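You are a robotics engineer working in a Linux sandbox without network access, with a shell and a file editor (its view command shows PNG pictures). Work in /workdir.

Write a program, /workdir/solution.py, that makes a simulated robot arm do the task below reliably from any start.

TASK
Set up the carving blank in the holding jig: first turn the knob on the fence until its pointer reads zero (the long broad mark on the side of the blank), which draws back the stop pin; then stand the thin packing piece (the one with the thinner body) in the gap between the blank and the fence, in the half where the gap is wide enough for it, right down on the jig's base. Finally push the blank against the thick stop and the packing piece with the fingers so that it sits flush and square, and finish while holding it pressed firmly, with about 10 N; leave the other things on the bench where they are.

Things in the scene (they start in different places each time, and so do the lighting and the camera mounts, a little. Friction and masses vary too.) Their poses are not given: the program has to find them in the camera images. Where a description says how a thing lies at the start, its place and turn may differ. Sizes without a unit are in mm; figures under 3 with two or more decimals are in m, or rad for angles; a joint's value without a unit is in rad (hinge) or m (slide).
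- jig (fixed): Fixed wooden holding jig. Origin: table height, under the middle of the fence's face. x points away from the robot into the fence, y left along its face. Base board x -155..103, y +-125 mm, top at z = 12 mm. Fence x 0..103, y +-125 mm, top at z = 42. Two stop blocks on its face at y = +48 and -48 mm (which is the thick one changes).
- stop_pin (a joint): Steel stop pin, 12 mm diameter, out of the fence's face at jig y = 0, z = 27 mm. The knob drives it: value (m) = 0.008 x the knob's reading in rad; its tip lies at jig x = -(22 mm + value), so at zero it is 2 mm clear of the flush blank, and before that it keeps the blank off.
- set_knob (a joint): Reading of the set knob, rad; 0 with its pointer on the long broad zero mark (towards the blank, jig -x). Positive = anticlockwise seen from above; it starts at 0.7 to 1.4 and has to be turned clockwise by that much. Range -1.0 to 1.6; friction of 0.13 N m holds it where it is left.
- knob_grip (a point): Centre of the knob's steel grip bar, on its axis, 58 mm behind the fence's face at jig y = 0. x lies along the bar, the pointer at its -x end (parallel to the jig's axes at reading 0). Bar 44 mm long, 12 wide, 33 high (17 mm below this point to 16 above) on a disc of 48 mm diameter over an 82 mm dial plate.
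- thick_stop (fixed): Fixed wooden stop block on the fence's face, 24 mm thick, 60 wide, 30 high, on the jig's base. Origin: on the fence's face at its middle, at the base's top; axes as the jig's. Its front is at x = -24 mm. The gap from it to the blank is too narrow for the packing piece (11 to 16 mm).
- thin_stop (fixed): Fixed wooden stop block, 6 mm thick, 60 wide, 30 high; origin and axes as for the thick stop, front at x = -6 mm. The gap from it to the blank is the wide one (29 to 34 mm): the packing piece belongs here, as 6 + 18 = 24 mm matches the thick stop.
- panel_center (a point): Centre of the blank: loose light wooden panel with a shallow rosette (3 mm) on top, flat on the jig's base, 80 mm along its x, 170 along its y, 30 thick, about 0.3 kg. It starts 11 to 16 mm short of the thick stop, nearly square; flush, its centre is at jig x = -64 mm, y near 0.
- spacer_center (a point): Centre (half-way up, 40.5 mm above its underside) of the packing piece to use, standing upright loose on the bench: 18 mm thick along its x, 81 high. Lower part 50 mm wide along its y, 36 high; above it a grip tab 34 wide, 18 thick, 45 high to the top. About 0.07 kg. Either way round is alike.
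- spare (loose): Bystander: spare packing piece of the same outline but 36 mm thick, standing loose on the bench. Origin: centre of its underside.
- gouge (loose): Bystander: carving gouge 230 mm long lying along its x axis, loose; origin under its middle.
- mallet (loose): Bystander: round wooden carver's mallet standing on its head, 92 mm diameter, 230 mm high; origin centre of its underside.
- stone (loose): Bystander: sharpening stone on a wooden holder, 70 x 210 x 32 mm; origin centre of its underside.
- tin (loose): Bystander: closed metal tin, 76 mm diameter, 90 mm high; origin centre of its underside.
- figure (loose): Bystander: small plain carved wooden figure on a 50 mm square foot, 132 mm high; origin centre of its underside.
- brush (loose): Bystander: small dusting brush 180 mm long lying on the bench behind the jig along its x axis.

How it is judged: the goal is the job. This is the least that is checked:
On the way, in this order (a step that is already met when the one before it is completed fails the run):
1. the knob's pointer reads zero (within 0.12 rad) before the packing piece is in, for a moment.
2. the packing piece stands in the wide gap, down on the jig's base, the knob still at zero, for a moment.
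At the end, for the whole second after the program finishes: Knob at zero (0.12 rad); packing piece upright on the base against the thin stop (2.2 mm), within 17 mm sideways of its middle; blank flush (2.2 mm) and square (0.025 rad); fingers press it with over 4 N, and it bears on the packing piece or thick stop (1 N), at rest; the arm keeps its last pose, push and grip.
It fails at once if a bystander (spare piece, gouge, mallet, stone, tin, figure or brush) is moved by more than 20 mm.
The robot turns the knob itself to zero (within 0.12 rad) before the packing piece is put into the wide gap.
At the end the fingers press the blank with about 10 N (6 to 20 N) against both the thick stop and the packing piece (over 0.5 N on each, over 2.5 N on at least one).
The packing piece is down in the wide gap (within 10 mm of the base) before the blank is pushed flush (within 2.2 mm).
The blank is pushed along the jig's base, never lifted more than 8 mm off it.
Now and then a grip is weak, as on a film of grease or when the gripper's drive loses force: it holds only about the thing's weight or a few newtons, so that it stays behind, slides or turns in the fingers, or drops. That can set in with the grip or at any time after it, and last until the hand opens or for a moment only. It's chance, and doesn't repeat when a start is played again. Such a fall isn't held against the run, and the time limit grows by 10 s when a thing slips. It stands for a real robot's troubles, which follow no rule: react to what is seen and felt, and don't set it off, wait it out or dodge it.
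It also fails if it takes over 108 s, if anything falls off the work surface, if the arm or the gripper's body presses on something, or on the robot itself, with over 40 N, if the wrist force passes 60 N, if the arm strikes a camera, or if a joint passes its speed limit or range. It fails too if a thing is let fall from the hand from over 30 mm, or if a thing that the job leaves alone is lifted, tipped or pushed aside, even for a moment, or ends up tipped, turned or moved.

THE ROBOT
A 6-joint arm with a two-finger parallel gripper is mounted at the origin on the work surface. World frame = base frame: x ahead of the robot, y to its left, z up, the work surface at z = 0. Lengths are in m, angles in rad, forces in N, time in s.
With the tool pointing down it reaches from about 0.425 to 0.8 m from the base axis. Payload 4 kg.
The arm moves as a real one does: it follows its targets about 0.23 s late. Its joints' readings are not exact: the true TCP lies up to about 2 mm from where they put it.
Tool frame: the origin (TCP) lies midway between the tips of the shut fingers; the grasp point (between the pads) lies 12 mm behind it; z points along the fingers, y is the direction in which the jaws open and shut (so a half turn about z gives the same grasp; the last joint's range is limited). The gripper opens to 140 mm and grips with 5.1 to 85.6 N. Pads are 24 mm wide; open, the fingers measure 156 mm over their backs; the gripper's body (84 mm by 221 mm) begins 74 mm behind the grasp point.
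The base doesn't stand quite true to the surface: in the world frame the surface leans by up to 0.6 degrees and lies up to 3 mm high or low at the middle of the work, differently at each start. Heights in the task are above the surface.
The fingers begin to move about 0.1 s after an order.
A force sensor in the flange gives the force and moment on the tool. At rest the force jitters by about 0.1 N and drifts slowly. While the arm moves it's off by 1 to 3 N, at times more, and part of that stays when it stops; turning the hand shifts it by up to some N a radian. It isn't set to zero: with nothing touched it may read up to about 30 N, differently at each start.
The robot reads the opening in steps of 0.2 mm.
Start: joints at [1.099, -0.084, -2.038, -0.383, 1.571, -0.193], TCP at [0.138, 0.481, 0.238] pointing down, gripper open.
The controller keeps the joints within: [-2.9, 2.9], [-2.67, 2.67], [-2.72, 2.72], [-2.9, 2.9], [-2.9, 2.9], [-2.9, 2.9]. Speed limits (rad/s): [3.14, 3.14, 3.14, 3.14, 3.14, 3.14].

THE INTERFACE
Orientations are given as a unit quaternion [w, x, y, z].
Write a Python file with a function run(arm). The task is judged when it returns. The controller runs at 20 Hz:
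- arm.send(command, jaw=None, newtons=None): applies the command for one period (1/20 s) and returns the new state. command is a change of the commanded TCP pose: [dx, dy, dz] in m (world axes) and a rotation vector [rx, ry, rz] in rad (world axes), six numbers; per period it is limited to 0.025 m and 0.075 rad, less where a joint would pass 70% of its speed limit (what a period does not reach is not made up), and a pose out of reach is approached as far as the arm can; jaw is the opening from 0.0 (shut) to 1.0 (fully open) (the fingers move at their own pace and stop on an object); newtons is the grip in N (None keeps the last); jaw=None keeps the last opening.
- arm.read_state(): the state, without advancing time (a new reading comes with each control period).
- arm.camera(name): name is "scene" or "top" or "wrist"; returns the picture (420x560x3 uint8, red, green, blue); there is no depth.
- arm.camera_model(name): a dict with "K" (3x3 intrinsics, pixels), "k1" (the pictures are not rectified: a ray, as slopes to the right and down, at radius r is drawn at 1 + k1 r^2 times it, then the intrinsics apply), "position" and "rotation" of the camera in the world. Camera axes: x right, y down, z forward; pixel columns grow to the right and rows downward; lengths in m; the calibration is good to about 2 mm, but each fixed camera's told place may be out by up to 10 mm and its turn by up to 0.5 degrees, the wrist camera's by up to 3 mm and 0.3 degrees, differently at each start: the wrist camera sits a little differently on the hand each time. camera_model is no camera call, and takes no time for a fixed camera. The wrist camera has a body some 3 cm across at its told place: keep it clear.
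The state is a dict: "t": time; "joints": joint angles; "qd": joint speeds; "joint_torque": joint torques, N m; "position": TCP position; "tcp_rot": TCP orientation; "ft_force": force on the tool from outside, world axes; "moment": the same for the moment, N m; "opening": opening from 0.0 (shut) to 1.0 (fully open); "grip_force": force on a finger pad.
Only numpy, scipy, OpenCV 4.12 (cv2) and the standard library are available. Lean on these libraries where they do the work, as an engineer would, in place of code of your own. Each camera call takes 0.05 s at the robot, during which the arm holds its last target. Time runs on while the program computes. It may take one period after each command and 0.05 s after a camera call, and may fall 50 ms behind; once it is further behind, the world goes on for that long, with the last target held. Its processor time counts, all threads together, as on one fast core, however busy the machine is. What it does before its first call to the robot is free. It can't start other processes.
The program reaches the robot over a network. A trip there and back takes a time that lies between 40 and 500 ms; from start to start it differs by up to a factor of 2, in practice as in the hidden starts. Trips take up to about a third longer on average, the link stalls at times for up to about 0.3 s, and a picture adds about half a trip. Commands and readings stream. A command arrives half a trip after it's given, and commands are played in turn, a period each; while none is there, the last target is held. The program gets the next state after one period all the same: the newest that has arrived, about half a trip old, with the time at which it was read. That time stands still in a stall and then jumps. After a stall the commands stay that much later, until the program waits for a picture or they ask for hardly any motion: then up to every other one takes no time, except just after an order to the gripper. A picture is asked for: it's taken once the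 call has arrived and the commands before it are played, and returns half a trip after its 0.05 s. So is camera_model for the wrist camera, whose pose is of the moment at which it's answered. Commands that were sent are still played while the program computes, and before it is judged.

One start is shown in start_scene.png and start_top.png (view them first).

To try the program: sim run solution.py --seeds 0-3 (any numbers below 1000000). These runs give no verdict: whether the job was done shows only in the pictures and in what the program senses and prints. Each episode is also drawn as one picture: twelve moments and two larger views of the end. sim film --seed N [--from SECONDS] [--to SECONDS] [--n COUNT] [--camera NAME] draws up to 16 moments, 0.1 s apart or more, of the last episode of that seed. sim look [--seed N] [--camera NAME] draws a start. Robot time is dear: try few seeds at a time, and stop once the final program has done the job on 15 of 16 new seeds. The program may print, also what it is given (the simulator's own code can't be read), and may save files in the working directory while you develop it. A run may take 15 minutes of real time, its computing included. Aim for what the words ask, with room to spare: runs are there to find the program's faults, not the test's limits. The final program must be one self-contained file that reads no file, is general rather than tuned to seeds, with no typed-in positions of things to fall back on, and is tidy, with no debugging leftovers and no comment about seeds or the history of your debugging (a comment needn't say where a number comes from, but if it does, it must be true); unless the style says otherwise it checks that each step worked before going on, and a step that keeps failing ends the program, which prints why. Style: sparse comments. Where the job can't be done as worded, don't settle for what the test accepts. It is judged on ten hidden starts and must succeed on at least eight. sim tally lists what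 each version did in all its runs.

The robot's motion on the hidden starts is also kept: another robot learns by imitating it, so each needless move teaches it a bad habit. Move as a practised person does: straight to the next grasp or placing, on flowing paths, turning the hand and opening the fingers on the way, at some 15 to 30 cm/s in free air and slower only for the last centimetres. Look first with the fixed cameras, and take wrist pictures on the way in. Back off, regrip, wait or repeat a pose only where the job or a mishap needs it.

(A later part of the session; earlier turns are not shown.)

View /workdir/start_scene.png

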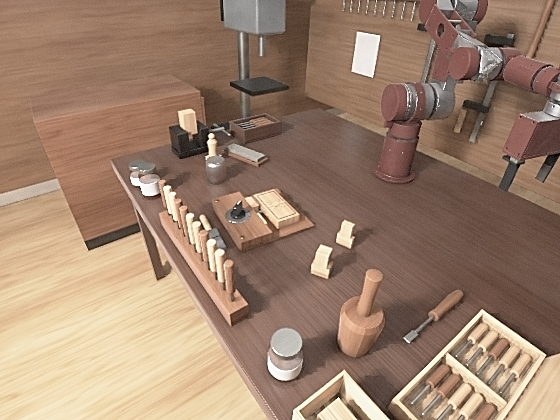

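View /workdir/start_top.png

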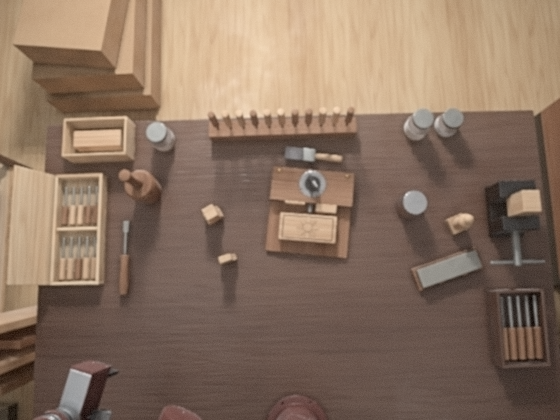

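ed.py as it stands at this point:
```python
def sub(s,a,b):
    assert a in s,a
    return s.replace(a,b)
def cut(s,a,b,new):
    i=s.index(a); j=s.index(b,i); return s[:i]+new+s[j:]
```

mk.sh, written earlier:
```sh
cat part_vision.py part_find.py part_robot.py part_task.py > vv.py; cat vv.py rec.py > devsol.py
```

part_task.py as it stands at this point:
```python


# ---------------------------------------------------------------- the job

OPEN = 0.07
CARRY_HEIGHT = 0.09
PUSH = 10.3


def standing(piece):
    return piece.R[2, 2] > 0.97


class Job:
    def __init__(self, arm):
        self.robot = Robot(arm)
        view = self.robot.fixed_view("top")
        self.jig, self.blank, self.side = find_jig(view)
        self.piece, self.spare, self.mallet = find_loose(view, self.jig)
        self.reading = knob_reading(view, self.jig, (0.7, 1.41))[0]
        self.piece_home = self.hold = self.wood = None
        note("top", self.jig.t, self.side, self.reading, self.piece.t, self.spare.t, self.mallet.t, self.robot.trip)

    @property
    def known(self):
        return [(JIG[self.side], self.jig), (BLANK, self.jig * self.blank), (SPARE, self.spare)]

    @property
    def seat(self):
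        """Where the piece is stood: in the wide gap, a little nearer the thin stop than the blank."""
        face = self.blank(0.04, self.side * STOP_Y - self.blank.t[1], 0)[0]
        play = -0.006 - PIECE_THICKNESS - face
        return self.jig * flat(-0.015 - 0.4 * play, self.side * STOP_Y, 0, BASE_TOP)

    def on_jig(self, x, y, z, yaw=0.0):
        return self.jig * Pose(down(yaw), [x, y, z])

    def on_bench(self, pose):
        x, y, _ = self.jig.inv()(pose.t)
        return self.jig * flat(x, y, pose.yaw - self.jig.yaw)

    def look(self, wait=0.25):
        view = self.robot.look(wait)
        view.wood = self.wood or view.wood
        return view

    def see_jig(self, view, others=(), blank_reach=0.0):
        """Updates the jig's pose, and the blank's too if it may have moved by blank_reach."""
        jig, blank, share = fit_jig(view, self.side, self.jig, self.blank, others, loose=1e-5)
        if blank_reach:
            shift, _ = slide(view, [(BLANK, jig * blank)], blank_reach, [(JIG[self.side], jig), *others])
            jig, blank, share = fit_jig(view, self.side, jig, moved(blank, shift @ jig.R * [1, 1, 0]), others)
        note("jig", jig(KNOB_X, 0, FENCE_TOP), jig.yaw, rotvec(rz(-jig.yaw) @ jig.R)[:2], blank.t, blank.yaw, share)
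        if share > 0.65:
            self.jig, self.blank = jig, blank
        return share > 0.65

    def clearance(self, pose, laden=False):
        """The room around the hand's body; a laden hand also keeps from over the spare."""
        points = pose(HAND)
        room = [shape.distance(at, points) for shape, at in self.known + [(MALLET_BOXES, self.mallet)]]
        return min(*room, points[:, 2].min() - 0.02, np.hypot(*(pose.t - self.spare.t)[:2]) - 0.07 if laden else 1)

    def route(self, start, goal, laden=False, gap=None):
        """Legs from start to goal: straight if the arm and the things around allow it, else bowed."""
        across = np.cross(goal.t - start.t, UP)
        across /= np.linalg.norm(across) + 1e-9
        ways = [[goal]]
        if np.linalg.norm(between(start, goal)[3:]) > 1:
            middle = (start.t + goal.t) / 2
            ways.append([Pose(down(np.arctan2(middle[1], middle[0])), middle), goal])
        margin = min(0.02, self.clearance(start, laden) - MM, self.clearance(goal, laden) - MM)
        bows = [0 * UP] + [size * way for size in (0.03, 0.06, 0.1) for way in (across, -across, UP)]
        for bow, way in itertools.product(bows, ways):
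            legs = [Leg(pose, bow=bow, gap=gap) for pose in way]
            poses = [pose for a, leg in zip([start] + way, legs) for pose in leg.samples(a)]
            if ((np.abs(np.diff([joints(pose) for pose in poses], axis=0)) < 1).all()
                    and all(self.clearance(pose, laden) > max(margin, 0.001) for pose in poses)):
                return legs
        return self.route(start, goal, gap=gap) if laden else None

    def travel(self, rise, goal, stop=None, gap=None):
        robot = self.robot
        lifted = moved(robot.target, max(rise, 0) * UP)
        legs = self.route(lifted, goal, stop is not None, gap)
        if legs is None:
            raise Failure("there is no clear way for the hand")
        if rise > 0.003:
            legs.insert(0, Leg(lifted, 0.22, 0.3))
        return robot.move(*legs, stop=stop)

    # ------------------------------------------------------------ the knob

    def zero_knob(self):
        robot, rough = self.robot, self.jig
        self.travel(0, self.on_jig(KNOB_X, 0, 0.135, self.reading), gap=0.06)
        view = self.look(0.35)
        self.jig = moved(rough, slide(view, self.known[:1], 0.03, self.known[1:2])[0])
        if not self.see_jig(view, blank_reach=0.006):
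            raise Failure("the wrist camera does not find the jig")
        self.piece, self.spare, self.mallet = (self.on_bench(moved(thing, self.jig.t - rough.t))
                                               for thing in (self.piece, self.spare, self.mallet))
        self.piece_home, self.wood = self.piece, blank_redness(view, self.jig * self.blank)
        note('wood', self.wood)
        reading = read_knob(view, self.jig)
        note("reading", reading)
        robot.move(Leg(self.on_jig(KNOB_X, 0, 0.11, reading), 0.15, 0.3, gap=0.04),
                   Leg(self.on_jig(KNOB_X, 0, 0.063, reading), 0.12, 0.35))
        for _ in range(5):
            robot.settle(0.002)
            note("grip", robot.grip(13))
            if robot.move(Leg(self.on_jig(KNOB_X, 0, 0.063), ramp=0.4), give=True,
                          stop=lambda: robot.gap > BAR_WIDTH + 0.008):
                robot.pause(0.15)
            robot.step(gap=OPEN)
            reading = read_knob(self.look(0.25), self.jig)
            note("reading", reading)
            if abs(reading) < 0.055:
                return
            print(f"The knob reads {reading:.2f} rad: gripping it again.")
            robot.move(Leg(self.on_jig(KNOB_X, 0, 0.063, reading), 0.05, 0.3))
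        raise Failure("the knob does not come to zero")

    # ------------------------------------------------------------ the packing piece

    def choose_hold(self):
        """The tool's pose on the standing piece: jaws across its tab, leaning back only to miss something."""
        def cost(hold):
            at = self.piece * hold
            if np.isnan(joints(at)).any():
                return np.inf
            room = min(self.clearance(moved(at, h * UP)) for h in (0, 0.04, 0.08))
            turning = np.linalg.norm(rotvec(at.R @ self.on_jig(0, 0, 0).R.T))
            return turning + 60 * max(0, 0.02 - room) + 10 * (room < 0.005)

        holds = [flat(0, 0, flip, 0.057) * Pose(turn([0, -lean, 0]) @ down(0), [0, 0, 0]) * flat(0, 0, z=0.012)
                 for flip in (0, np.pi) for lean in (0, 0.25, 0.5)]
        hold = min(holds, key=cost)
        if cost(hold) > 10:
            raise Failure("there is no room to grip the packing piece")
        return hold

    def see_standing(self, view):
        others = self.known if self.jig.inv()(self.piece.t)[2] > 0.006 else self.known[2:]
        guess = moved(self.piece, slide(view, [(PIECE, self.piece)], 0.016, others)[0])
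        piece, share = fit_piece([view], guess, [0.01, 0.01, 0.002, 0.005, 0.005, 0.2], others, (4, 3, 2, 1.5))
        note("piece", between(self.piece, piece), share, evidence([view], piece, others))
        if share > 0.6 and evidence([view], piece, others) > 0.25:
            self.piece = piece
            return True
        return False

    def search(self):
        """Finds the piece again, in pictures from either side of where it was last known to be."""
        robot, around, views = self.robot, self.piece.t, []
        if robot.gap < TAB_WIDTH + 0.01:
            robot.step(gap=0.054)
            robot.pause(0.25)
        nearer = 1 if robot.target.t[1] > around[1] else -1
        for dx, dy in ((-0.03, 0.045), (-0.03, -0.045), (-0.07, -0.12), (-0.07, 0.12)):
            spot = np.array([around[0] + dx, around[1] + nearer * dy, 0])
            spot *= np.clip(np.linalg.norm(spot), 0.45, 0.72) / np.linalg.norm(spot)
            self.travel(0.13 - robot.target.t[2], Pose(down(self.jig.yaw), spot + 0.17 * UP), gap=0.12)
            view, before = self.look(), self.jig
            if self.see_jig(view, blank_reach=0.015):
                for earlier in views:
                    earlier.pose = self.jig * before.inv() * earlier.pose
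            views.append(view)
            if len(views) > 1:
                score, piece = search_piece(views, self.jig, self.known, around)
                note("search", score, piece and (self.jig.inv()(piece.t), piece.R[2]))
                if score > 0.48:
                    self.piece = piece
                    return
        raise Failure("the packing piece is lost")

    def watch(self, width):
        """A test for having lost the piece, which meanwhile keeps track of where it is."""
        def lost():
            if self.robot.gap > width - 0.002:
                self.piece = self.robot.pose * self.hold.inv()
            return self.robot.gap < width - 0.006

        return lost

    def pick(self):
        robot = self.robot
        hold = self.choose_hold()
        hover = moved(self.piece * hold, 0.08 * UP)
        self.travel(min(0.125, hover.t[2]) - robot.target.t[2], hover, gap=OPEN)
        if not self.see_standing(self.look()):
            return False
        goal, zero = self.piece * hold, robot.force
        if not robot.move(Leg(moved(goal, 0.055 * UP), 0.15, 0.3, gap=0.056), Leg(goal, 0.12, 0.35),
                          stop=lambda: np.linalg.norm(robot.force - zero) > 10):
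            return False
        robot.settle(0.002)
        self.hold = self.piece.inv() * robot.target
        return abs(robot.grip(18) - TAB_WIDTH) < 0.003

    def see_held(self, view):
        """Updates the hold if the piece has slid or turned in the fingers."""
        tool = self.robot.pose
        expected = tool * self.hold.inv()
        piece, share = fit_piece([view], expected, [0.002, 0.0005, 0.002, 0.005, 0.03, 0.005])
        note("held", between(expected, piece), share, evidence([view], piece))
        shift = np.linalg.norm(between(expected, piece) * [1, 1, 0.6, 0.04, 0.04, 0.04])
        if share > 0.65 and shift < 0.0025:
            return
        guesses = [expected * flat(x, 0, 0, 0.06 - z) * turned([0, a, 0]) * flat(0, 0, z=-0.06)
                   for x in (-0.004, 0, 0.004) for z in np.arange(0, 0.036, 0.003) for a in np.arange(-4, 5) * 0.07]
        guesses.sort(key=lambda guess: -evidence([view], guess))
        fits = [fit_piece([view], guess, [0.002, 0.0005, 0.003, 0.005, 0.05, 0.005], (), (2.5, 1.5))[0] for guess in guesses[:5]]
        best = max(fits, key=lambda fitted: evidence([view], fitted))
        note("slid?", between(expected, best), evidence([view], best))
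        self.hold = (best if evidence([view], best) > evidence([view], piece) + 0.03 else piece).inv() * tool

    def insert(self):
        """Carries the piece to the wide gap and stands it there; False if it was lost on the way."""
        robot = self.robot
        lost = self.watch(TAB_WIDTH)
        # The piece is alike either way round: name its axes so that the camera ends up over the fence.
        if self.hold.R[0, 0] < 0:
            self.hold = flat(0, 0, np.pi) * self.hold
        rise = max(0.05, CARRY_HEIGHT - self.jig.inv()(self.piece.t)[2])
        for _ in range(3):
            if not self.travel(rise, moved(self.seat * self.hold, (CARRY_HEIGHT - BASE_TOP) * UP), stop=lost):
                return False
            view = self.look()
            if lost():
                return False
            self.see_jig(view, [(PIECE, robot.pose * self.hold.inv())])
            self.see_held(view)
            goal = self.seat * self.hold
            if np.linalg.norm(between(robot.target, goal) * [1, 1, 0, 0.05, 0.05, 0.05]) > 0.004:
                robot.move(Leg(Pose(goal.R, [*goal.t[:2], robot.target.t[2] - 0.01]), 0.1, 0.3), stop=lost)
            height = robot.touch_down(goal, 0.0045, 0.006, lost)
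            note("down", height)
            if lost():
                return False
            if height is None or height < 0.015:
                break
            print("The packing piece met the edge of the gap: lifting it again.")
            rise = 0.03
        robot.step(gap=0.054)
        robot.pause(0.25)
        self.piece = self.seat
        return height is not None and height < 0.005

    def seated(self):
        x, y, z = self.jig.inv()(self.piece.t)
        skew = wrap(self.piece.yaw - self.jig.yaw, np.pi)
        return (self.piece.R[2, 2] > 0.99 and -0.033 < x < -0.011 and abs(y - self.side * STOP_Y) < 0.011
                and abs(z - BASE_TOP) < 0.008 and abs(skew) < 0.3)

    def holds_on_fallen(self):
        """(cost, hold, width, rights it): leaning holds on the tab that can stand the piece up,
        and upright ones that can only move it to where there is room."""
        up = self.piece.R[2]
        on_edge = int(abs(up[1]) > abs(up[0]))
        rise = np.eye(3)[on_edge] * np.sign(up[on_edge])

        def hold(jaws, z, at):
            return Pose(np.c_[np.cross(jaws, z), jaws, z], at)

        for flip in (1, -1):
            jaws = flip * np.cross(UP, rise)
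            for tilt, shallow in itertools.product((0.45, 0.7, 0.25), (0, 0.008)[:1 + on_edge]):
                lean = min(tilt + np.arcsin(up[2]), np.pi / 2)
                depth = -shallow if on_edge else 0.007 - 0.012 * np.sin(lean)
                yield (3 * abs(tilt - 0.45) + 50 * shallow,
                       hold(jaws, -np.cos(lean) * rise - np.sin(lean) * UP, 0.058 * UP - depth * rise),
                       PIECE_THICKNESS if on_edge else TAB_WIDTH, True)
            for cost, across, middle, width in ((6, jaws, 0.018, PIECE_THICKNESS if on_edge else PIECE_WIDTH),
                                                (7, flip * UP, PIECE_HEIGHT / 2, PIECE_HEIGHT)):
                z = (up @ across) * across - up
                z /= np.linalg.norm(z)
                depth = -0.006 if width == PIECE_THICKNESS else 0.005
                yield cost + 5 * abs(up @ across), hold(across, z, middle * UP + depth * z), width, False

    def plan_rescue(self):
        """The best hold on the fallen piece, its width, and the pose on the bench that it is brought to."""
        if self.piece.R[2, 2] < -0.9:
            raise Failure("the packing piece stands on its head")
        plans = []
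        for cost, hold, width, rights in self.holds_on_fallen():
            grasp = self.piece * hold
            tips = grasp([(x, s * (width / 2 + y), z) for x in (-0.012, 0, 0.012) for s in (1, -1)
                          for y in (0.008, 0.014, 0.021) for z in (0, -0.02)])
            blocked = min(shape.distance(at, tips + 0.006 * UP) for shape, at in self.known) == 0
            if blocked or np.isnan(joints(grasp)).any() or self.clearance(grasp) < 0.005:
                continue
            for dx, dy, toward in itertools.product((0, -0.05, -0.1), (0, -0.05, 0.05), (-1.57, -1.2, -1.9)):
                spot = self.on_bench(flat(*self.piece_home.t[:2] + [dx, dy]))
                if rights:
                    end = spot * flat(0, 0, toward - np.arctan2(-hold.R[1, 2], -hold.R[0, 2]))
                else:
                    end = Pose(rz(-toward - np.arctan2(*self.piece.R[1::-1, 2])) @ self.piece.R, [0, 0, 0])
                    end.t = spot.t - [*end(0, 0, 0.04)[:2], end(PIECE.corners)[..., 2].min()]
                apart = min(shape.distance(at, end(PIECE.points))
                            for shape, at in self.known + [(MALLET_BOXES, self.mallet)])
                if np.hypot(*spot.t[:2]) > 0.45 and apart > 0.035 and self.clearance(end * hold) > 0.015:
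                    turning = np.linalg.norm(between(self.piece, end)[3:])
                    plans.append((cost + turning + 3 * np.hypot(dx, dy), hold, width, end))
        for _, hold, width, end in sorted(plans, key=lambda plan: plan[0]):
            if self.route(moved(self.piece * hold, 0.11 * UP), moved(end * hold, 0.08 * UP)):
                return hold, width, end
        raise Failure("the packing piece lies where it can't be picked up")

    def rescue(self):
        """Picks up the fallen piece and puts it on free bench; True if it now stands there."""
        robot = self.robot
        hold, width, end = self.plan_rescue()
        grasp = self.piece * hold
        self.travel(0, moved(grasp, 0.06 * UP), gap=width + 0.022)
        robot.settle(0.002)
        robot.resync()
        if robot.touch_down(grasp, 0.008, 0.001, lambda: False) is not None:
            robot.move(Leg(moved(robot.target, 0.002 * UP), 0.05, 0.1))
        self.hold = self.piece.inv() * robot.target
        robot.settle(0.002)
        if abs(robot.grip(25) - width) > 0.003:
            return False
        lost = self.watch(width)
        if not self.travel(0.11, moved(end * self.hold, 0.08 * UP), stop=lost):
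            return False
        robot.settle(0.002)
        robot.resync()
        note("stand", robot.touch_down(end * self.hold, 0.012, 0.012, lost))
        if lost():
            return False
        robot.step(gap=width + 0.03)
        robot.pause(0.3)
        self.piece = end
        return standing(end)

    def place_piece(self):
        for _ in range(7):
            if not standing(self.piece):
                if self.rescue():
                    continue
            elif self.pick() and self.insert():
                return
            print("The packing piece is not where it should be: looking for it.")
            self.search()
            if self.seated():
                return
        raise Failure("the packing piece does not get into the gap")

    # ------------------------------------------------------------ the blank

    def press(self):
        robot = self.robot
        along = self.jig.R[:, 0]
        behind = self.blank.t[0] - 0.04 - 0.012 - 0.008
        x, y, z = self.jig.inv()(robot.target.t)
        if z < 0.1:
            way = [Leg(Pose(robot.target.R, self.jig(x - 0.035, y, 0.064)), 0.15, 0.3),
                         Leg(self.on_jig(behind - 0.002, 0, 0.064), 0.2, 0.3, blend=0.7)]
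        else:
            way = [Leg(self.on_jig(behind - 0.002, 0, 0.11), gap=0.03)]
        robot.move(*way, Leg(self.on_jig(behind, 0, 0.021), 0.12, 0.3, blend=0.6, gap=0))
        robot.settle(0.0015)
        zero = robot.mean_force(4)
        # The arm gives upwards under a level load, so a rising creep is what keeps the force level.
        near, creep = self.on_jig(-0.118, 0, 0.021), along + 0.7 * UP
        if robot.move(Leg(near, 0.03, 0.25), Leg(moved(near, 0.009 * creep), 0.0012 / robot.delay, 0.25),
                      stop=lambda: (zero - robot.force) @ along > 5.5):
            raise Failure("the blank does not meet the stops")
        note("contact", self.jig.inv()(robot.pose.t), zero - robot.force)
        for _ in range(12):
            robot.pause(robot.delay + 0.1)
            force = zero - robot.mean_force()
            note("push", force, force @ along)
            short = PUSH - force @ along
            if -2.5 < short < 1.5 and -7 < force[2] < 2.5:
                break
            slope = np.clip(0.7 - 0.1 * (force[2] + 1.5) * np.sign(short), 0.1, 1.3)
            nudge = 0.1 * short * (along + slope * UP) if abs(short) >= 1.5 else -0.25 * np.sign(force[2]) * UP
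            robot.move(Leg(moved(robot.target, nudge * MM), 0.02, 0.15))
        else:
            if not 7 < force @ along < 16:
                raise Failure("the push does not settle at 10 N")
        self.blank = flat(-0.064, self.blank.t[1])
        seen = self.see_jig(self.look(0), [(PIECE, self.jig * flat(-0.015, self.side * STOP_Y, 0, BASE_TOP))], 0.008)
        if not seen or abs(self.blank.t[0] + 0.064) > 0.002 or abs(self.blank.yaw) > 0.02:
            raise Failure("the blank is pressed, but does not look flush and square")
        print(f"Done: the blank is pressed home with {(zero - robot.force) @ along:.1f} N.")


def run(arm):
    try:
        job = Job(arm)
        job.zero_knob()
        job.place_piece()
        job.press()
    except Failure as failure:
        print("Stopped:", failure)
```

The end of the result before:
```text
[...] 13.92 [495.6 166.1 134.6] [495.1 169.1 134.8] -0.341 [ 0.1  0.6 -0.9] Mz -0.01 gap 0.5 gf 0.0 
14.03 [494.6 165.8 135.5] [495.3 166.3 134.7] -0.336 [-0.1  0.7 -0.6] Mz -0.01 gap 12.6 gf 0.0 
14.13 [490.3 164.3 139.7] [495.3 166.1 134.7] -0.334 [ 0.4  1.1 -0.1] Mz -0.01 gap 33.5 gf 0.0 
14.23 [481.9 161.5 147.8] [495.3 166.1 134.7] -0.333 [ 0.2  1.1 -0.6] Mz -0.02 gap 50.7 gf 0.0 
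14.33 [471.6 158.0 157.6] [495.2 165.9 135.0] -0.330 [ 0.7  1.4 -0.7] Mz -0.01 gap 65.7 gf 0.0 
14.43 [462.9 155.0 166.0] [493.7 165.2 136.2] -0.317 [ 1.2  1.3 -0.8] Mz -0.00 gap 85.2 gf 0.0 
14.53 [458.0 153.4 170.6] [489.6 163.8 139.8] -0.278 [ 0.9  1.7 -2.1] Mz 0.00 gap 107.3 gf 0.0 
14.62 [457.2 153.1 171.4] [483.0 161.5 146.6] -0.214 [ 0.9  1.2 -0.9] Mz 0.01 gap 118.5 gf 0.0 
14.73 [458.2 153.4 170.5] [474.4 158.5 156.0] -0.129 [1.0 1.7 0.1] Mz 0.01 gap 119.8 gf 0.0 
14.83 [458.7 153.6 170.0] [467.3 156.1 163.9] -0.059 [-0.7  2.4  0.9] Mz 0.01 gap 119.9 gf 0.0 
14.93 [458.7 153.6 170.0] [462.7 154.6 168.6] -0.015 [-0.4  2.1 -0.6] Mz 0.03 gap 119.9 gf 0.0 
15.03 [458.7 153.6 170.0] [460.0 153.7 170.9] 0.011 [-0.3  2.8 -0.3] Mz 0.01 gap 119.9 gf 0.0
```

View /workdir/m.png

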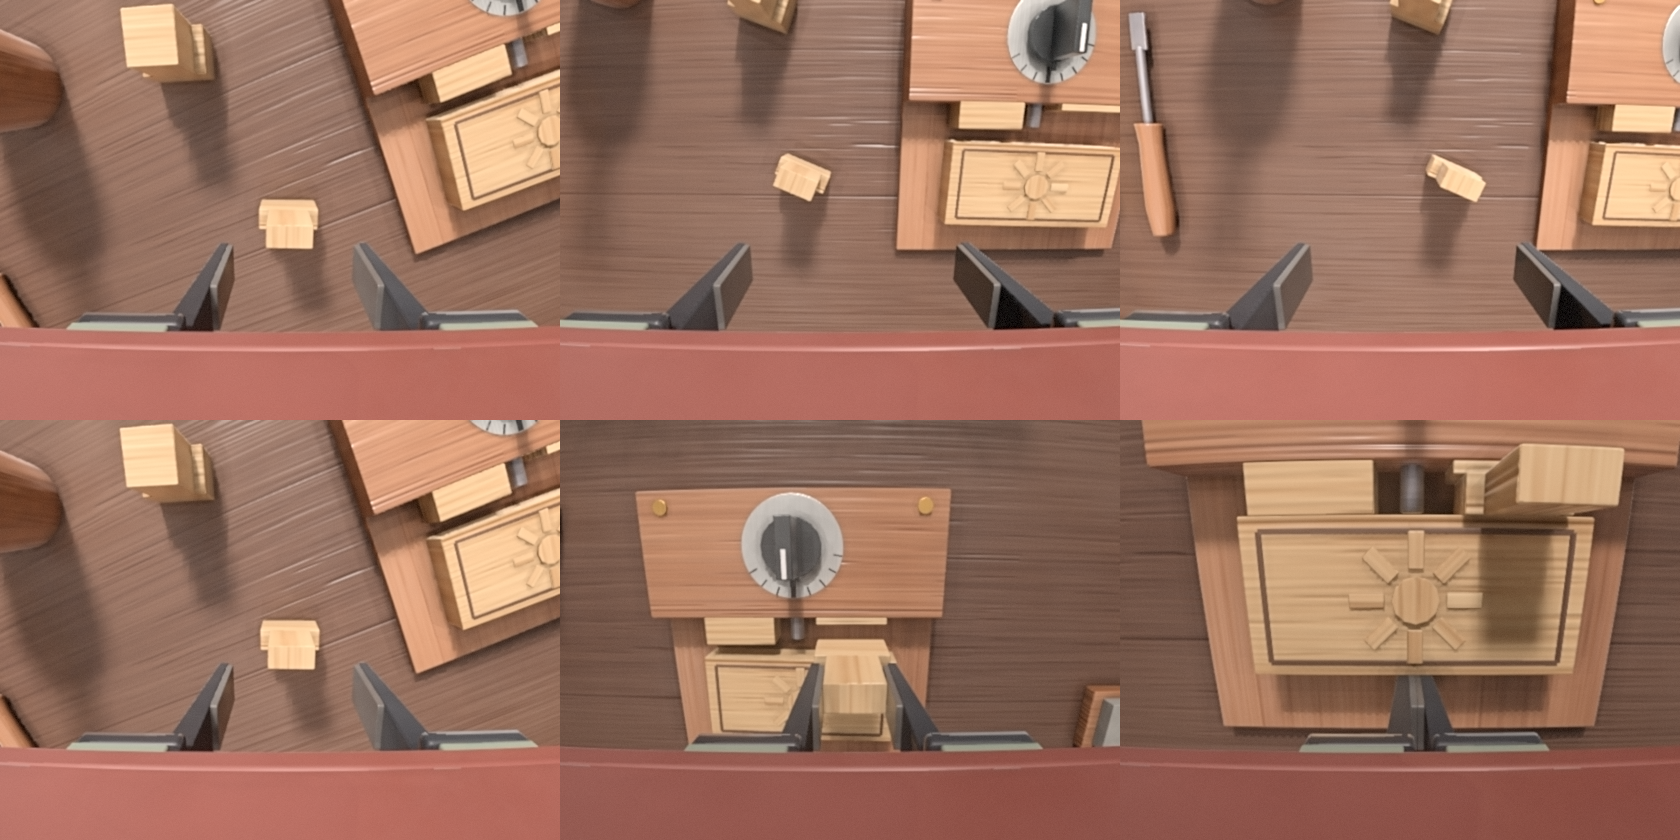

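```bash
cd /workdir; python3 - <<'E'
from ed import *
s=open('part_task.py').read()
s=sub(s,"goal, 0.0045, 0.006, lost","goal, 0.0045, 0.008, lost")
s=sub(s,'''        if robot.gap < TAB_WIDTH + 0.01:
            robot.step(gap=0.054)
''','''        if robot.state["grip_force"] > 0.5:
            robot.step(gap=min(robot.gap + 0.02, STROKE))
''')
s=sub(s,'''            elif self.pick() and self.insert():
                return
''','''            elif self.pick():
                picked = self.piece
                if self.insert():
                    return
                if self.jig.inv()(picked.t)[2] < 0.006 and np.hypot(*(self.piece.t - picked.t)[:2]) < 0.01:
                    print("The packing piece stayed behind: gripping it again.")
                    self.piece = picked
                    continue
''')
s=sub(s,'''            note("grip", robot.grip(13))
''','''            if abs(robot.grip(13) - BAR_WIDTH) > 0.01:
                raise Failure("the fingers do not close on the knob's bar")
''')
s=sub(s,'''note("stand", robot.touch_down(end * self.hold, 0.012, 0.012, lost))''','''robot.touch_down(end * self.hold, 0.012, 0.012, lost)''')
s=sub(s,"Pose(turn([0, -lean, 0]) @ down(0), [0, 0, 0]) * flat(0, 0, z=0.012)","turned([0, -lean, 0]) * Pose(down(0), [0, 0, 0]) * flat(0, 0, z=0.012)")
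open('part_task.py','w').write(s)
E
sh mk.sh; grep -v '^ *note(' vv.py > solution.py; python3 -m pyflakes solution.py; awk 'length>120{print FILENAME": "FNR": "length}' solution.py; wc -l solution.py; sed -n '/- motion$/,$p' solution.py | head -420
```

```bash
cd /workdir; sed -n '/    def see_held/,$p' solution.py
```

```text
solution.py: 163: 121
solution.py: 284: 122
solution.py: 482: 132
solution.py: 491: 121
solution.py: 516: 124
solution.py: 520: 123
solution.py: 545: 127
solution.py: 547: 127
solution.py: 587: 123
solution.py: 933: 129
1120 solution.py
# ---------------------------------------------------------------- motion

RATE = 20
LEAD = 0.09  # s of the arm's lag that is made up by commanding ahead
JOINT_SPEED = 1.3
HOME = [0.138, 0.481, 0.238]
SHOULDER, UPPER_ARM, FOREARM, SIDESTEP, WRIST, TOOL = 0.3015, 0.3155, 0.3128, 0.0957, 0.2271, 0.2605


def joints(pose):
    """The arm's joint angles at a tool pose; NaN if it can't take that pose comfortably."""
    w = pose(0, 0, -TOOL)
    heading = np.arctan2(w[1], w[0]) - np.arcsin(min(1, SIDESTEP / np.hypot(*w[:2])))
    w, R = w @ rz(heading), rz(-heading) @ pose.R
    pitch = np.arctan2(-R[2, 2], R[0, 2])
    axis = np.array([np.sin(pitch), 0, np.cos(pitch)])
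    r, _, z = w - WRIST * axis
    bend = np.arccos(np.clip((r * r + (z - SHOULDER) ** 2 - UPPER_ARM ** 2 - FOREARM ** 2) / (2 * UPPER_ARM * FOREARM), -1, 1))
    lean = np.arctan2(r, z - SHOULDER) - np.arctan2(FOREARM * np.sin(bend), UPPER_ARM + FOREARM * np.cos(bend))
    q = np.array([heading, lean, -bend, pitch - lean - bend, np.arccos(-R[1, 2]), np.arctan2(-axis @ R[:, 1], axis @ R[:, 0])])
    ok = 0.45 < bend < 2.67 and r > 0.13 and z > 0.13 and 0.35 < q[4] < 2.8 and np.abs(q).max() < 2.8
    return q if ok else q * np.nan


class Leg:
    """A straight or bowed stretch of a path. It starts while the one before is slowing down, by the share blend."""

    def __init__(self, pose, speed=0.29, ramp=0.5, blend=1.0, spin=0.9, bow=(0, 0, 0), gap=None):
        self.pose, self.speed, self.ramp, self.blend, self.spin = pose, speed, ramp, blend, spin
        self.bow, self.gap = np.array(bow, float), gap

    def change(self, whole, share):
        return whole * share + np.append(self.bow, [0, 0, 0]) * 4 * share * (1 - share)

    def samples(self, start):
        return [start.nudged(self.change(between(start, self.pose), share)) for share in np.linspace(0, 1, 11)]

    def duration(self, start):
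        whole = between(start, self.pose)
        length = np.hypot(np.linalg.norm(whole[:3]), 4 * np.linalg.norm(self.bow))
        sweep = np.nan_to_num(np.abs(np.diff([joints(pose) for pose in self.samples(start)], axis=0))).max() * 10
        return max(length / self.speed, np.linalg.norm(whole[3:]) / self.spin, sweep / JOINT_SPEED)


class Robot:
    def __init__(self, arm):
        self.arm = arm
        self.state = arm.read_state()
        self.target = self.sent = Pose(down(self.pose.yaw), HOME)
        self.lens = arm.camera_model("wrist")
        self.state = arm.read_state()
        self.mount = self.pose.inv() * Pose(from_quat(self.lens["rotation"]), self.lens["position"])
        self.trip = 0.6
        self.refine_mount()

    def refine_mount(self):
        """Corrects the wrist camera's place on the hand by the fingers in its picture."""
        view, fingers = View(self.picture("wrist"), self.lens, self.mount), finger_outline(self.gap)
        shift, _ = slide(view, [(fingers, flat(0, 0))], 0.005)
        d, share = fit([view], lambda d: [(fingers, flat(*d))], [0.003, 0.003, 0.003, 0.002], (), (2.5, 2, 1.5), shift[:2])
        if share > 0.75:
            self.mount = flat(*d).inv() * self.mount

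    @property
    def pose(self):
        return Pose(from_quat(self.state["tcp_rot"]), self.state["position"])

    @property
    def gap(self):
        return self.state["opening"] * STROKE

    @property
    def force(self):
        return np.array(self.state["ft_force"])

    @property
    def error(self):
        return np.linalg.norm(between(self.pose, self.target) * [1, 1, 1, 0.1, 0.1, 0.1])

    @property
    def delay(self):
        """From a command to the reading of its effect."""
        return self.trip + 0.2

    def step(self, pose=None, gap=None, newtons=None):
        pose = pose or self.target
        command = between(self.sent, pose.nudged(LEAD * RATE * between(self.target, pose)))
        command /= max(1, np.linalg.norm(command[:3]) / 0.024, np.linalg.norm(command[3:]) / 0.072)
        self.state = self.arm.send(command, jaw=None if gap is None else gap / STROKE, newtons=newtons)
        self.target, self.sent = pose, self.sent.nudged(command)

    def wait(self, done, seconds):
        for _ in range(round(seconds * RATE)):
            if done():
                return True
            self.step()
        return done()

    def pause(self, seconds):
        self.wait(lambda: False, seconds)

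    def settle(self, within):
        self.wait(lambda: self.error < within, self.delay + 0.6)

    def resync(self):
        """After the controller has cut a command short, goes on from where the free arm has come to rest."""
        if self.error > 0.003 and np.abs(self.state["qd"]).max() < 0.03:
            self.target = self.sent = self.pose

    def mean_force(self, periods=3):
        readings = [self.force]
        while len(readings) < periods:
            self.step()
            readings.append(self.force)
        return np.mean(readings, 0)

    def move(self, *legs, stop=None, give=False):
        """Follows the legs as one flowing path; False if stop() cut it short.
        With give, the hand only turns, and lets what it holds decide its place."""
        start = last = self.target
        parts, end, overlap = [], 0, 0
        for leg in legs:
            cruise = max(1, int(np.ceil(RATE * leg.duration(last))))
            ramp = round(leg.ramp * RATE)
            rates = np.convolve(np.ones(cruise), np.hanning(ramp + 2)[1:-1])
            begin = end - round(leg.blend * min(overlap, ramp))
            parts.append((leg, between(last, leg.pose), begin, np.cumsum(rates) / rates.sum()))
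            last, end, overlap = leg.pose, max(end, begin + len(rates)), ramp
        for i in range(end):
            pose, gap = start, None
            for leg, whole, begin, progress in parts:
                if i >= begin:
                    pose = pose.nudged(leg.change(whole, progress[min(i - begin, len(progress) - 1)]))
                    gap = leg.gap if i == begin else gap
            if give:
                pose = Pose(pose.R, self.target.t + 0.15 * (self.pose.t - self.target.t))
            previous = self.target
            self.step(pose, gap)
            if stop and stop():
                self.brake(between(previous, pose))
                return False
        return True

    def brake(self, rate):
        while np.linalg.norm(rate * [1, 1, 1, 0.1, 0.1, 0.1]) > 0.002:
            rate = rate * 0.55
            self.step(self.target.nudged(rate))

    def touch_down(self, pose, above, below, stop):
        """Lowers the hand until it feels the ground near pose: briskly at first, slowly from just above it.
        Returns the height over pose at which it was felt, or None."""
        zero = self.force
        if self.move(Leg(moved(pose, above * UP), 0.1, 0.35), stop=lambda: stop() or (self.force - zero)[2] > 6):
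            self.wait(lambda: self.error < 0.002 or (self.force - zero)[2] > 6, self.delay + 0.4)
            if self.error < 0.002:
                zero = self.mean_force(2)
        felt = lambda: (self.force - zero)[2] > 2.2
        if not (stop() or felt()):
            if self.move(Leg(moved(pose, -below * UP), 0.003 / self.delay, 0.1), stop=lambda: stop() or felt()):
                self.wait(felt, self.delay)
        if not felt():
            return None
        height = self.pose.t[2] - pose.t[2]
        self.move(Leg(Pose(self.target.R, self.pose.t), 0.2, 0.1))
        return height

    def grip(self, newtons):
        """Shuts the fingers until they stop, and returns their gap."""
        before = self.gap
        self.step(gap=0, newtons=newtons)
        self.wait(lambda: self.gap < before - 0.002, self.delay + 0.8)
        seen = []
        for _ in range(2 * RATE):
            seen.append((self.state["t"], self.gap))
            earlier = [gap for t, gap in seen if t < seen[-1][0] - 0.03]
            if earlier and earlier[-1] - self.gap < 0.0015:
                break
            self.step()
        return self.gap

    def picture(self, name):
        before = self.arm.read_state()["t"]
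        image = self.arm.camera(name)
        self.state = self.arm.read_state()
        self.trip = np.clip((self.state["t"] - before - 0.05) / 1.4, 0.04, self.trip)
        return image

    def fixed_view(self, name):
        model = self.arm.camera_model(name)
        return View(self.picture(name), model, Pose(from_quat(model["rotation"]), model["position"]))

    def look(self, wait=0.25):
        for _ in range(3):
            self.pause(wait)
            image = self.picture("wrist")
            if np.abs(self.state["qd"]).max() < 0.03:
                break
            wait = 0.2
        self.resync()
        return View(image, self.lens, self.pose * self.mount, [(hand_shape(self.gap), self.pose)])


# ---------------------------------------------------------------- the job

OPEN = 0.07
CARRY_HEIGHT = 0.09
PUSH = 10.3


def standing(piece):
    return piece.R[2, 2] > 0.97


class Job:
    def __init__(self, arm):
        self.robot = Robot(arm)
        view = self.robot.fixed_view("top")
        self.jig, self.blank, self.side = find_jig(view)
        self.piece, self.spare, self.mallet = find_loose(view, self.jig)
        self.reading = knob_reading(view, self.jig, (0.7, 1.41))[0]
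        self.piece_home = self.hold = self.wood = None

    @property
    def known(self):
        return [(JIG[self.side], self.jig), (BLANK, self.jig * self.blank), (SPARE, self.spare)]

    @property
    def seat(self):
        """Where the piece is stood: in the wide gap, a little nearer the thin stop than the blank."""
        face = self.blank(0.04, self.side * STOP_Y - self.blank.t[1], 0)[0]
        play = -0.006 - PIECE_THICKNESS - face
        return self.jig * flat(-0.015 - 0.4 * play, self.side * STOP_Y, 0, BASE_TOP)

    def on_jig(self, x, y, z, yaw=0.0):
        return self.jig * Pose(down(yaw), [x, y, z])

    def on_bench(self, pose):
        x, y, _ = self.jig.inv()(pose.t)
        return self.jig * flat(x, y, pose.yaw - self.jig.yaw)

    def look(self, wait=0.25):
        view = self.robot.look(wait)
        view.wood = self.wood or view.wood
        return view

    def see_jig(self, view, others=(), blank_reach=0.0):
        """Updates the jig's pose, and the blank's too if it may have moved by blank_reach."""
        jig, blank, share = fit_jig(view, self.side, self.jig, self.blank, others, loose=1e-5)
        if blank_reach:
            shift, _ = slide(view, [(BLANK, jig * blank)], blank_reach, [(JIG[self.side], jig), *others])
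            jig, blank, share = fit_jig(view, self.side, jig, moved(blank, shift @ jig.R * [1, 1, 0]), others)
        if share > 0.65:
            self.jig, self.blank = jig, blank
        return share > 0.65

    def clearance(self, pose, laden=False):
        """The room around the hand's body; a laden hand also keeps from over the spare."""
        points = pose(HAND)
        room = [shape.distance(at, points) for shape, at in self.known + [(MALLET_BOXES, self.mallet)]]
        return min(*room, points[:, 2].min() - 0.02, np.hypot(*(pose.t - self.spare.t)[:2]) - 0.07 if laden else 1)

    def route(self, start, goal, laden=False, gap=None):
        """Legs from start to goal: straight if the arm and the things around allow it, else bowed."""
        across = np.cross(goal.t - start.t, UP)
        across /= np.linalg.norm(across) + 1e-9
        ways = [[goal]]
        if np.linalg.norm(between(start, goal)[3:]) > 1:
            middle = (start.t + goal.t) / 2
            ways.append([Pose(down(np.arctan2(middle[1], middle[0])), middle), goal])
        margin = min(0.02, self.clearance(start, laden) - MM, self.clearance(goal, laden) - MM)
        bows = [0 * UP] + [size * way for size in (0.03, 0.06, 0.1) for way in (across, -across, UP)]
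        for bow, way in itertools.product(bows, ways):
            legs = [Leg(pose, bow=bow, gap=gap) for pose in way]
            poses = [pose for a, leg in zip([start] + way, legs) for pose in leg.samples(a)]
            if ((np.abs(np.diff([joints(pose) for pose in poses], axis=0)) < 1).all()
                    and all(self.clearance(pose, laden) > max(margin, 0.001) for pose in poses)):
                return legs
        return self.route(start, goal, gap=gap) if laden else None

    def travel(self, rise, goal, stop=None, gap=None):
        robot = self.robot
        lifted = moved(robot.target, max(rise, 0) * UP)
        legs = self.route(lifted, goal, stop is not None, gap)
        if legs is None:
            raise Failure("there is no clear way for the hand")
        if rise > 0.003:
            legs.insert(0, Leg(lifted, 0.22, 0.3))
        return robot.move(*legs, stop=stop)

    # ------------------------------------------------------------ the knob

    def zero_knob(self):
        robot, rough = self.robot, self.jig
        self.travel(0, self.on_jig(KNOB_X, 0, 0.135, self.reading), gap=0.06)
        view = self.look(0.35)
        self.jig = moved(rough, slide(view, self.known[:1], 0.03, self.known[1:2])[0])
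        if not self.see_jig(view, blank_reach=0.006):
            raise Failure("the wrist camera does not find the jig")
        self.piece, self.spare, self.mallet = (self.on_bench(moved(thing, self.jig.t - rough.t))
                                               for thing in (self.piece, self.spare, self.mallet))
        self.piece_home, self.wood = self.piece, blank_redness(view, self.jig * self.blank)
        reading = read_knob(view, self.jig)
        robot.move(Leg(self.on_jig(KNOB_X, 0, 0.11, reading), 0.15, 0.3, gap=0.04),
                   Leg(self.on_jig(KNOB_X, 0, 0.063, reading), 0.12, 0.35))
        for _ in range(5):
            robot.settle(0.002)
            if abs(robot.grip(13) - BAR_WIDTH) > 0.01:
                raise Failure("the fingers do not close on the knob's bar")
            if robot.move(Leg(self.on_jig(KNOB_X, 0, 0.063), ramp=0.4), give=True,
                          stop=lambda: robot.gap > BAR_WIDTH + 0.008):
                robot.pause(0.15)
            robot.step(gap=OPEN)
            reading = read_knob(self.look(0.25), self.jig)
            if abs(reading) < 0.055:
                return
            print(f"The knob reads {reading:.2f} rad: gripping it again.")
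            robot.move(Leg(self.on_jig(KNOB_X, 0, 0.063, reading), 0.05, 0.3))
        raise Failure("the knob does not come to zero")

    # ------------------------------------------------------------ the packing piece

    def choose_hold(self):
        """The tool's pose on the standing piece: jaws across its tab, leaning back only to miss something."""
        def cost(hold):
            at = self.piece * hold
            if np.isnan(joints(at)).any():
                return np.inf
            room = min(self.clearance(moved(at, h * UP)) for h in (0, 0.04, 0.08))
            turning = np.linalg.norm(rotvec(at.R @ self.on_jig(0, 0, 0).R.T))
            return turning + 60 * max(0, 0.02 - room) + 10 * (room < 0.005)

        holds = [flat(0, 0, flip, 0.057) * turned([0, -lean, 0]) * Pose(down(0), [0, 0, 0]) * flat(0, 0, z=0.012)
                 for flip in (0, np.pi) for lean in (0, 0.25, 0.5)]
        hold = min(holds, key=cost)
        if cost(hold) > 10:
            raise Failure("there is no room to grip the packing piece")
        return hold

    def see_standing(self, view):
        others = self.known if self.jig.inv()(self.piece.t)[2] > 0.006 else self.known[2:]
        guess = moved(self.piece, slide(view, [(PIECE, self.piece)], 0.016, others)[0])
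        piece, share = fit_piece([view], guess, [0.01, 0.01, 0.002, 0.005, 0.005, 0.2], others, (4, 3, 2, 1.5))
        if share > 0.6 and evidence([view], piece, others) > 0.25:
            self.piece = piece
            return True
        return False

    def search(self):
        """Finds the piece again, in pictures from either side of where it was last known to be."""
        robot, around, views = self.robot, self.piece.t, []
        if robot.state["grip_force"] > 0.5:
            robot.step(gap=min(robot.gap + 0.02, STROKE))
            robot.pause(0.25)
        nearer = 1 if robot.target.t[1] > around[1] else -1
        for dx, dy in ((-0.03, 0.045), (-0.03, -0.045), (-0.07, -0.12), (-0.07, 0.12)):
            spot = np.array([around[0] + dx, around[1] + nearer * dy, 0])
            spot *= np.clip(np.linalg.norm(spot), 0.45, 0.72) / np.linalg.norm(spot)
            self.travel(0.13 - robot.target.t[2], Pose(down(self.jig.yaw), spot + 0.17 * UP), gap=0.12)
            view, before = self.look(), self.jig
            if self.see_jig(view, blank_reach=0.015):
                for earlier in views:
                    earlier.pose = self.jig * before.inv() * earlier.pose
            views.append(view)
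            if len(views) > 1:
                score, piece = search_piece(views, self.jig, self.known, around)
                if score > 0.48:
                    self.piece = piece
                    return
        raise Failure("the packing piece is lost")

    def watch(self, width):
        """A test for having lost the piece, which meanwhile keeps track of where it is."""
        def lost():
            if self.robot.gap > width - 0.002:
                self.piece = self.robot.pose * self.hold.inv()
            return self.robot.gap < width - 0.006

        return lost

    def pick(self):
        robot = self.robot
        hold = self.choose_hold()
        hover = moved(self.piece * hold, 0.08 * UP)
        self.travel(min(0.125, hover.t[2]) - robot.target.t[2], hover, gap=OPEN)
        if not self.see_standing(self.look()):
            return False
        goal, zero = self.piece * hold, robot.force
        if not robot.move(Leg(moved(goal, 0.055 * UP), 0.15, 0.3, gap=0.056), Leg(goal, 0.12, 0.35),
                          stop=lambda: np.linalg.norm(robot.force - zero) > 10):
            return False
        robot.settle(0.002)
        self.hold = self.piece.inv() * robot.target
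        return abs(robot.grip(18) - TAB_WIDTH) < 0.003

    def see_held(self, view):
        """Updates the hold if the piece has slid or turned in the fingers."""
        tool = self.robot.pose
        expected = tool * self.hold.inv()
        piece, share = fit_piece([view], expected, [0.002, 0.0005, 0.002, 0.005, 0.03, 0.005])
        shift = np.linalg.norm(between(expected, piece) * [1, 1, 0.6, 0.04, 0.04, 0.04])
        if share > 0.65 and shift < 0.0025:
            return
        guesses = [expected * flat(x, 0, 0, 0.06 - z) * turned([0, a, 0]) * flat(0, 0, z=-0.06)
                   for x in (-0.004, 0, 0.004) for z in np.arange(0, 0.036, 0.003) for a in np.arange(-4, 5) * 0.07]
        guesses.sort(key=lambda guess: -evidence([view], guess))
        fits = [fit_piece([view], guess, [0.002, 0.0005, 0.003, 0.005, 0.05, 0.005], (), (2.5, 1.5))[0] for guess in guesses[:5]]
        best = max(fits, key=lambda fitted: evidence([view], fitted))
        self.hold = (best if evidence([view], best) > evidence([view], piece) + 0.03 else piece).inv() * tool

    def insert(self):
        """Carries the piece to the wide gap and stands it there; False if it was lost on the way."""
        robot = self.robot
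        lost = self.watch(TAB_WIDTH)
        # The piece is alike either way round: name its axes so that the camera ends up over the fence.
        if self.hold.R[0, 0] < 0:
            self.hold = flat(0, 0, np.pi) * self.hold
        rise = max(0.05, CARRY_HEIGHT - self.jig.inv()(self.piece.t)[2])
        for _ in range(3):
            if not self.travel(rise, moved(self.seat * self.hold, (CARRY_HEIGHT - BASE_TOP) * UP), stop=lost):
                return False
```

```text
    def see_held(self, view):
        """Updates the hold if the piece has slid or turned in the fingers."""
        tool = self.robot.pose
        expected = tool * self.hold.inv()
        piece, share = fit_piece([view], expected, [0.002, 0.0005, 0.002, 0.005, 0.03, 0.005])
        shift = np.linalg.norm(between(expected, piece) * [1, 1, 0.6, 0.04, 0.04, 0.04])
        if share > 0.65 and shift < 0.0025:
            return
        guesses = [expected * flat(x, 0, 0, 0.06 - z) * turned([0, a, 0]) * flat(0, 0, z=-0.06)
                   for x in (-0.004, 0, 0.004) for z in np.arange(0, 0.036, 0.003) for a in np.arange(-4, 5) * 0.07]
        guesses.sort(key=lambda guess: -evidence([view], guess))
        fits = [fit_piece([view], guess, [0.002, 0.0005, 0.003, 0.005, 0.05, 0.005], (), (2.5, 1.5))[0] for guess in guesses[:5]]
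        best = max(fits, key=lambda fitted: evidence([view], fitted))
        self.hold = (best if evidence([view], best) > evidence([view], piece) + 0.03 else piece).inv() * tool

    def insert(self):
        """Carries the piece to the wide gap and stands it there; False if it was lost on the way."""
        robot = self.robot
        lost = self.watch(TAB_WIDTH)
        # The piece is alike either way round: name its axes so that the camera ends up over the fence.
        if self.hold.R[0, 0] < 0:
            self.hold = flat(0, 0, np.pi) * self.hold
        rise = max(0.05, CARRY_HEIGHT - self.jig.inv()(self.piece.t)[2])
        for _ in range(3):
            if not self.travel(rise, moved(self.seat * self.hold, (CARRY_HEIGHT - BASE_TOP) * UP), stop=lost):
                return False
            view = self.look()
            if lost():
                return False
            self.see_jig(view, [(PIECE, robot.pose * self.hold.inv())])
            self.see_held(view)
            goal = self.seat * self.hold
            if np.linalg.norm(between(robot.target, goal) * [1, 1, 0, 0.05, 0.05, 0.05]) > 0.004:
                robot.move(Leg(Pose(goal.R, [*goal.t[:2], robot.target.t[2] - 0.01]), 0.1, 0.3), stop=lost)
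            height = robot.touch_down(goal, 0.0045, 0.008, lost)
            if lost():
                return False
            if height is None or height < 0.015:
                break
            print("The packing piece met the edge of the gap: lifting it again.")
            rise = 0.03
        robot.step(gap=0.054)
        robot.pause(0.25)
        self.piece = self.seat
        return height is not None and height < 0.005

    def seated(self):
        x, y, z = self.jig.inv()(self.piece.t)
        skew = wrap(self.piece.yaw - self.jig.yaw, np.pi)
        return (self.piece.R[2, 2] > 0.99 and -0.033 < x < -0.011 and abs(y - self.side * STOP_Y) < 0.011
                and abs(z - BASE_TOP) < 0.008 and abs(skew) < 0.3)

    def holds_on_fallen(self):
        """(cost, hold, width, rights it): leaning holds on the tab that can stand the piece up,
        and upright ones that can only move it to where there is room."""
        up = self.piece.R[2]
        on_edge = int(abs(up[1]) > abs(up[0]))
        rise = np.eye(3)[on_edge] * np.sign(up[on_edge])

        def hold(jaws, z, at):
            return Pose(np.c_[np.cross(jaws, z), jaws, z], at)

        for flip in (1, -1):
            jaws = flip * np.cross(UP, rise)
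            for tilt, shallow in itertools.product((0.45, 0.7, 0.25), (0, 0.008)[:1 + on_edge]):
                lean = min(tilt + np.arcsin(up[2]), np.pi / 2)
                depth = -shallow if on_edge else 0.007 - 0.012 * np.sin(lean)
                yield (3 * abs(tilt - 0.45) + 50 * shallow,
                       hold(jaws, -np.cos(lean) * rise - np.sin(lean) * UP, 0.058 * UP - depth * rise),
                       PIECE_THICKNESS if on_edge else TAB_WIDTH, True)
            for cost, across, middle, width in ((6, jaws, 0.018, PIECE_THICKNESS if on_edge else PIECE_WIDTH),
                                                (7, flip * UP, PIECE_HEIGHT / 2, PIECE_HEIGHT)):
                z = (up @ across) * across - up
                z /= np.linalg.norm(z)
                depth = -0.006 if width == PIECE_THICKNESS else 0.005
                yield cost + 5 * abs(up @ across), hold(across, z, middle * UP + depth * z), width, False

    def plan_rescue(self):
        """The best hold on the fallen piece, its width, and the pose on the bench that it is brought to."""
        if self.piece.R[2, 2] < -0.9:
            raise Failure("the packing piece stands on its head")
        plans = []
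        for cost, hold, width, rights in self.holds_on_fallen():
            grasp = self.piece * hold
            tips = grasp([(x, s * (width / 2 + y), z) for x in (-0.012, 0, 0.012) for s in (1, -1)
                          for y in (0.008, 0.014, 0.021) for z in (0, -0.02)])
            blocked = min(shape.distance(at, tips + 0.006 * UP) for shape, at in self.known) == 0
            if blocked or np.isnan(joints(grasp)).any() or self.clearance(grasp) < 0.005:
                continue
            for dx, dy, toward in itertools.product((0, -0.05, -0.1), (0, -0.05, 0.05), (-1.57, -1.2, -1.9)):
                spot = self.on_bench(flat(*self.piece_home.t[:2] + [dx, dy]))
                if rights:
                    end = spot * flat(0, 0, toward - np.arctan2(-hold.R[1, 2], -hold.R[0, 2]))
                else:
                    end = Pose(rz(-toward - np.arctan2(*self.piece.R[1::-1, 2])) @ self.piece.R, [0, 0, 0])
                    end.t = spot.t - [*end(0, 0, 0.04)[:2], end(PIECE.corners)[..., 2].min()]
                apart = min(shape.distance(at, end(PIECE.points))
                            for shape, at in self.known + [(MALLET_BOXES, self.mallet)])
                if np.hypot(*spot.t[:2]) > 0.45 and apart > 0.035 and self.clearance(end * hold) > 0.015:
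                    turning = np.linalg.norm(between(self.piece, end)[3:])
                    plans.append((cost + turning + 3 * np.hypot(dx, dy), hold, width, end))
        for _, hold, width, end in sorted(plans, key=lambda plan: plan[0]):
            if self.route(moved(self.piece * hold, 0.11 * UP), moved(end * hold, 0.08 * UP)):
                return hold, width, end
        raise Failure("the packing piece lies where it can't be picked up")

    def rescue(self):
        """Picks up the fallen piece and puts it on free bench; True if it now stands there."""
        robot = self.robot
        hold, width, end = self.plan_rescue()
        grasp = self.piece * hold
        self.travel(0, moved(grasp, 0.06 * UP), gap=width + 0.022)
        robot.settle(0.002)
        robot.resync()
        if robot.touch_down(grasp, 0.008, 0.001, lambda: False) is not None:
            robot.move(Leg(moved(robot.target, 0.002 * UP), 0.05, 0.1))
        self.hold = self.piece.inv() * robot.target
        robot.settle(0.002)
        if abs(robot.grip(25) - width) > 0.003:
            return False
        lost = self.watch(width)
        if not self.travel(0.11, moved(end * self.hold, 0.08 * UP), stop=lost):
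            return False
        robot.settle(0.002)
        robot.resync()
        robot.touch_down(end * self.hold, 0.012, 0.012, lost)
        if lost():
            return False
        robot.step(gap=width + 0.03)
        robot.pause(0.3)
        self.piece = end
        return standing(end)

    def place_piece(self):
        for _ in range(7):
            if not standing(self.piece):
                if self.rescue():
                    continue
            elif self.pick():
                picked = self.piece
                if self.insert():
                    return
                if self.jig.inv()(picked.t)[2] < 0.006 and np.hypot(*(self.piece.t - picked.t)[:2]) < 0.01:
                    print("The packing piece stayed behind: gripping it again.")
                    self.piece = picked
                    continue
            print("The packing piece is not where it should be: looking for it.")
            self.search()
            if self.seated():
                return
        raise Failure("the packing piece does not get into the gap")

    # ------------------------------------------------------------ the blank

    def press(self):
        robot = self.robot
        along = self.jig.R[:, 0]
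        behind = self.blank.t[0] - 0.04 - 0.012 - 0.008
        x, y, z = self.jig.inv()(robot.target.t)
        if z < 0.1:
            way = [Leg(Pose(robot.target.R, self.jig(x - 0.035, y, 0.064)), 0.15, 0.3),
                         Leg(self.on_jig(behind - 0.002, 0, 0.064), 0.2, 0.3, blend=0.7)]
        else:
            way = [Leg(self.on_jig(behind - 0.002, 0, 0.11), gap=0.03)]
        robot.move(*way, Leg(self.on_jig(behind, 0, 0.021), 0.12, 0.3, blend=0.6, gap=0))
        robot.settle(0.0015)
        zero = robot.mean_force(4)
        # The arm gives upwards under a level load, so a rising creep is what keeps the force level.
        near, creep = self.on_jig(-0.118, 0, 0.021), along + 0.7 * UP
        if robot.move(Leg(near, 0.03, 0.25), Leg(moved(near, 0.009 * creep), 0.0012 / robot.delay, 0.25),
                      stop=lambda: (zero - robot.force) @ along > 5.5):
            raise Failure("the blank does not meet the stops")
        for _ in range(12):
            robot.pause(robot.delay + 0.1)
            force = zero - robot.mean_force()
            short = PUSH - force @ along
            if -2.5 < short < 1.5 and -7 < force[2] < 2.5:
                break
            slope = np.clip(0.7 - 0.1 * (force[2] + 1.5) * np.sign(short), 0.1, 1.3)
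            nudge = 0.1 * short * (along + slope * UP) if abs(short) >= 1.5 else -0.25 * np.sign(force[2]) * UP
            robot.move(Leg(moved(robot.target, nudge * MM), 0.02, 0.15))
        else:
            if not 7 < force @ along < 16:
                raise Failure("the push does not settle at 10 N")
        self.blank = flat(-0.064, self.blank.t[1])
        seen = self.see_jig(self.look(0), [(PIECE, self.jig * flat(-0.015, self.side * STOP_Y, 0, BASE_TOP))], 0.008)
        if not seen or abs(self.blank.t[0] + 0.064) > 0.002 or abs(self.blank.yaw) > 0.02:
            raise Failure("the blank is pressed, but does not look flush and square")
        print(f"Done: the blank is pressed home with {(zero - robot.force) @ along:.1f} N.")


def run(arm):
    try:
        job = Job(arm)
        job.zero_knob()
        job.place_piece()
        job.press()
    except Failure as failure:
        print("Stopped:", failure)
```

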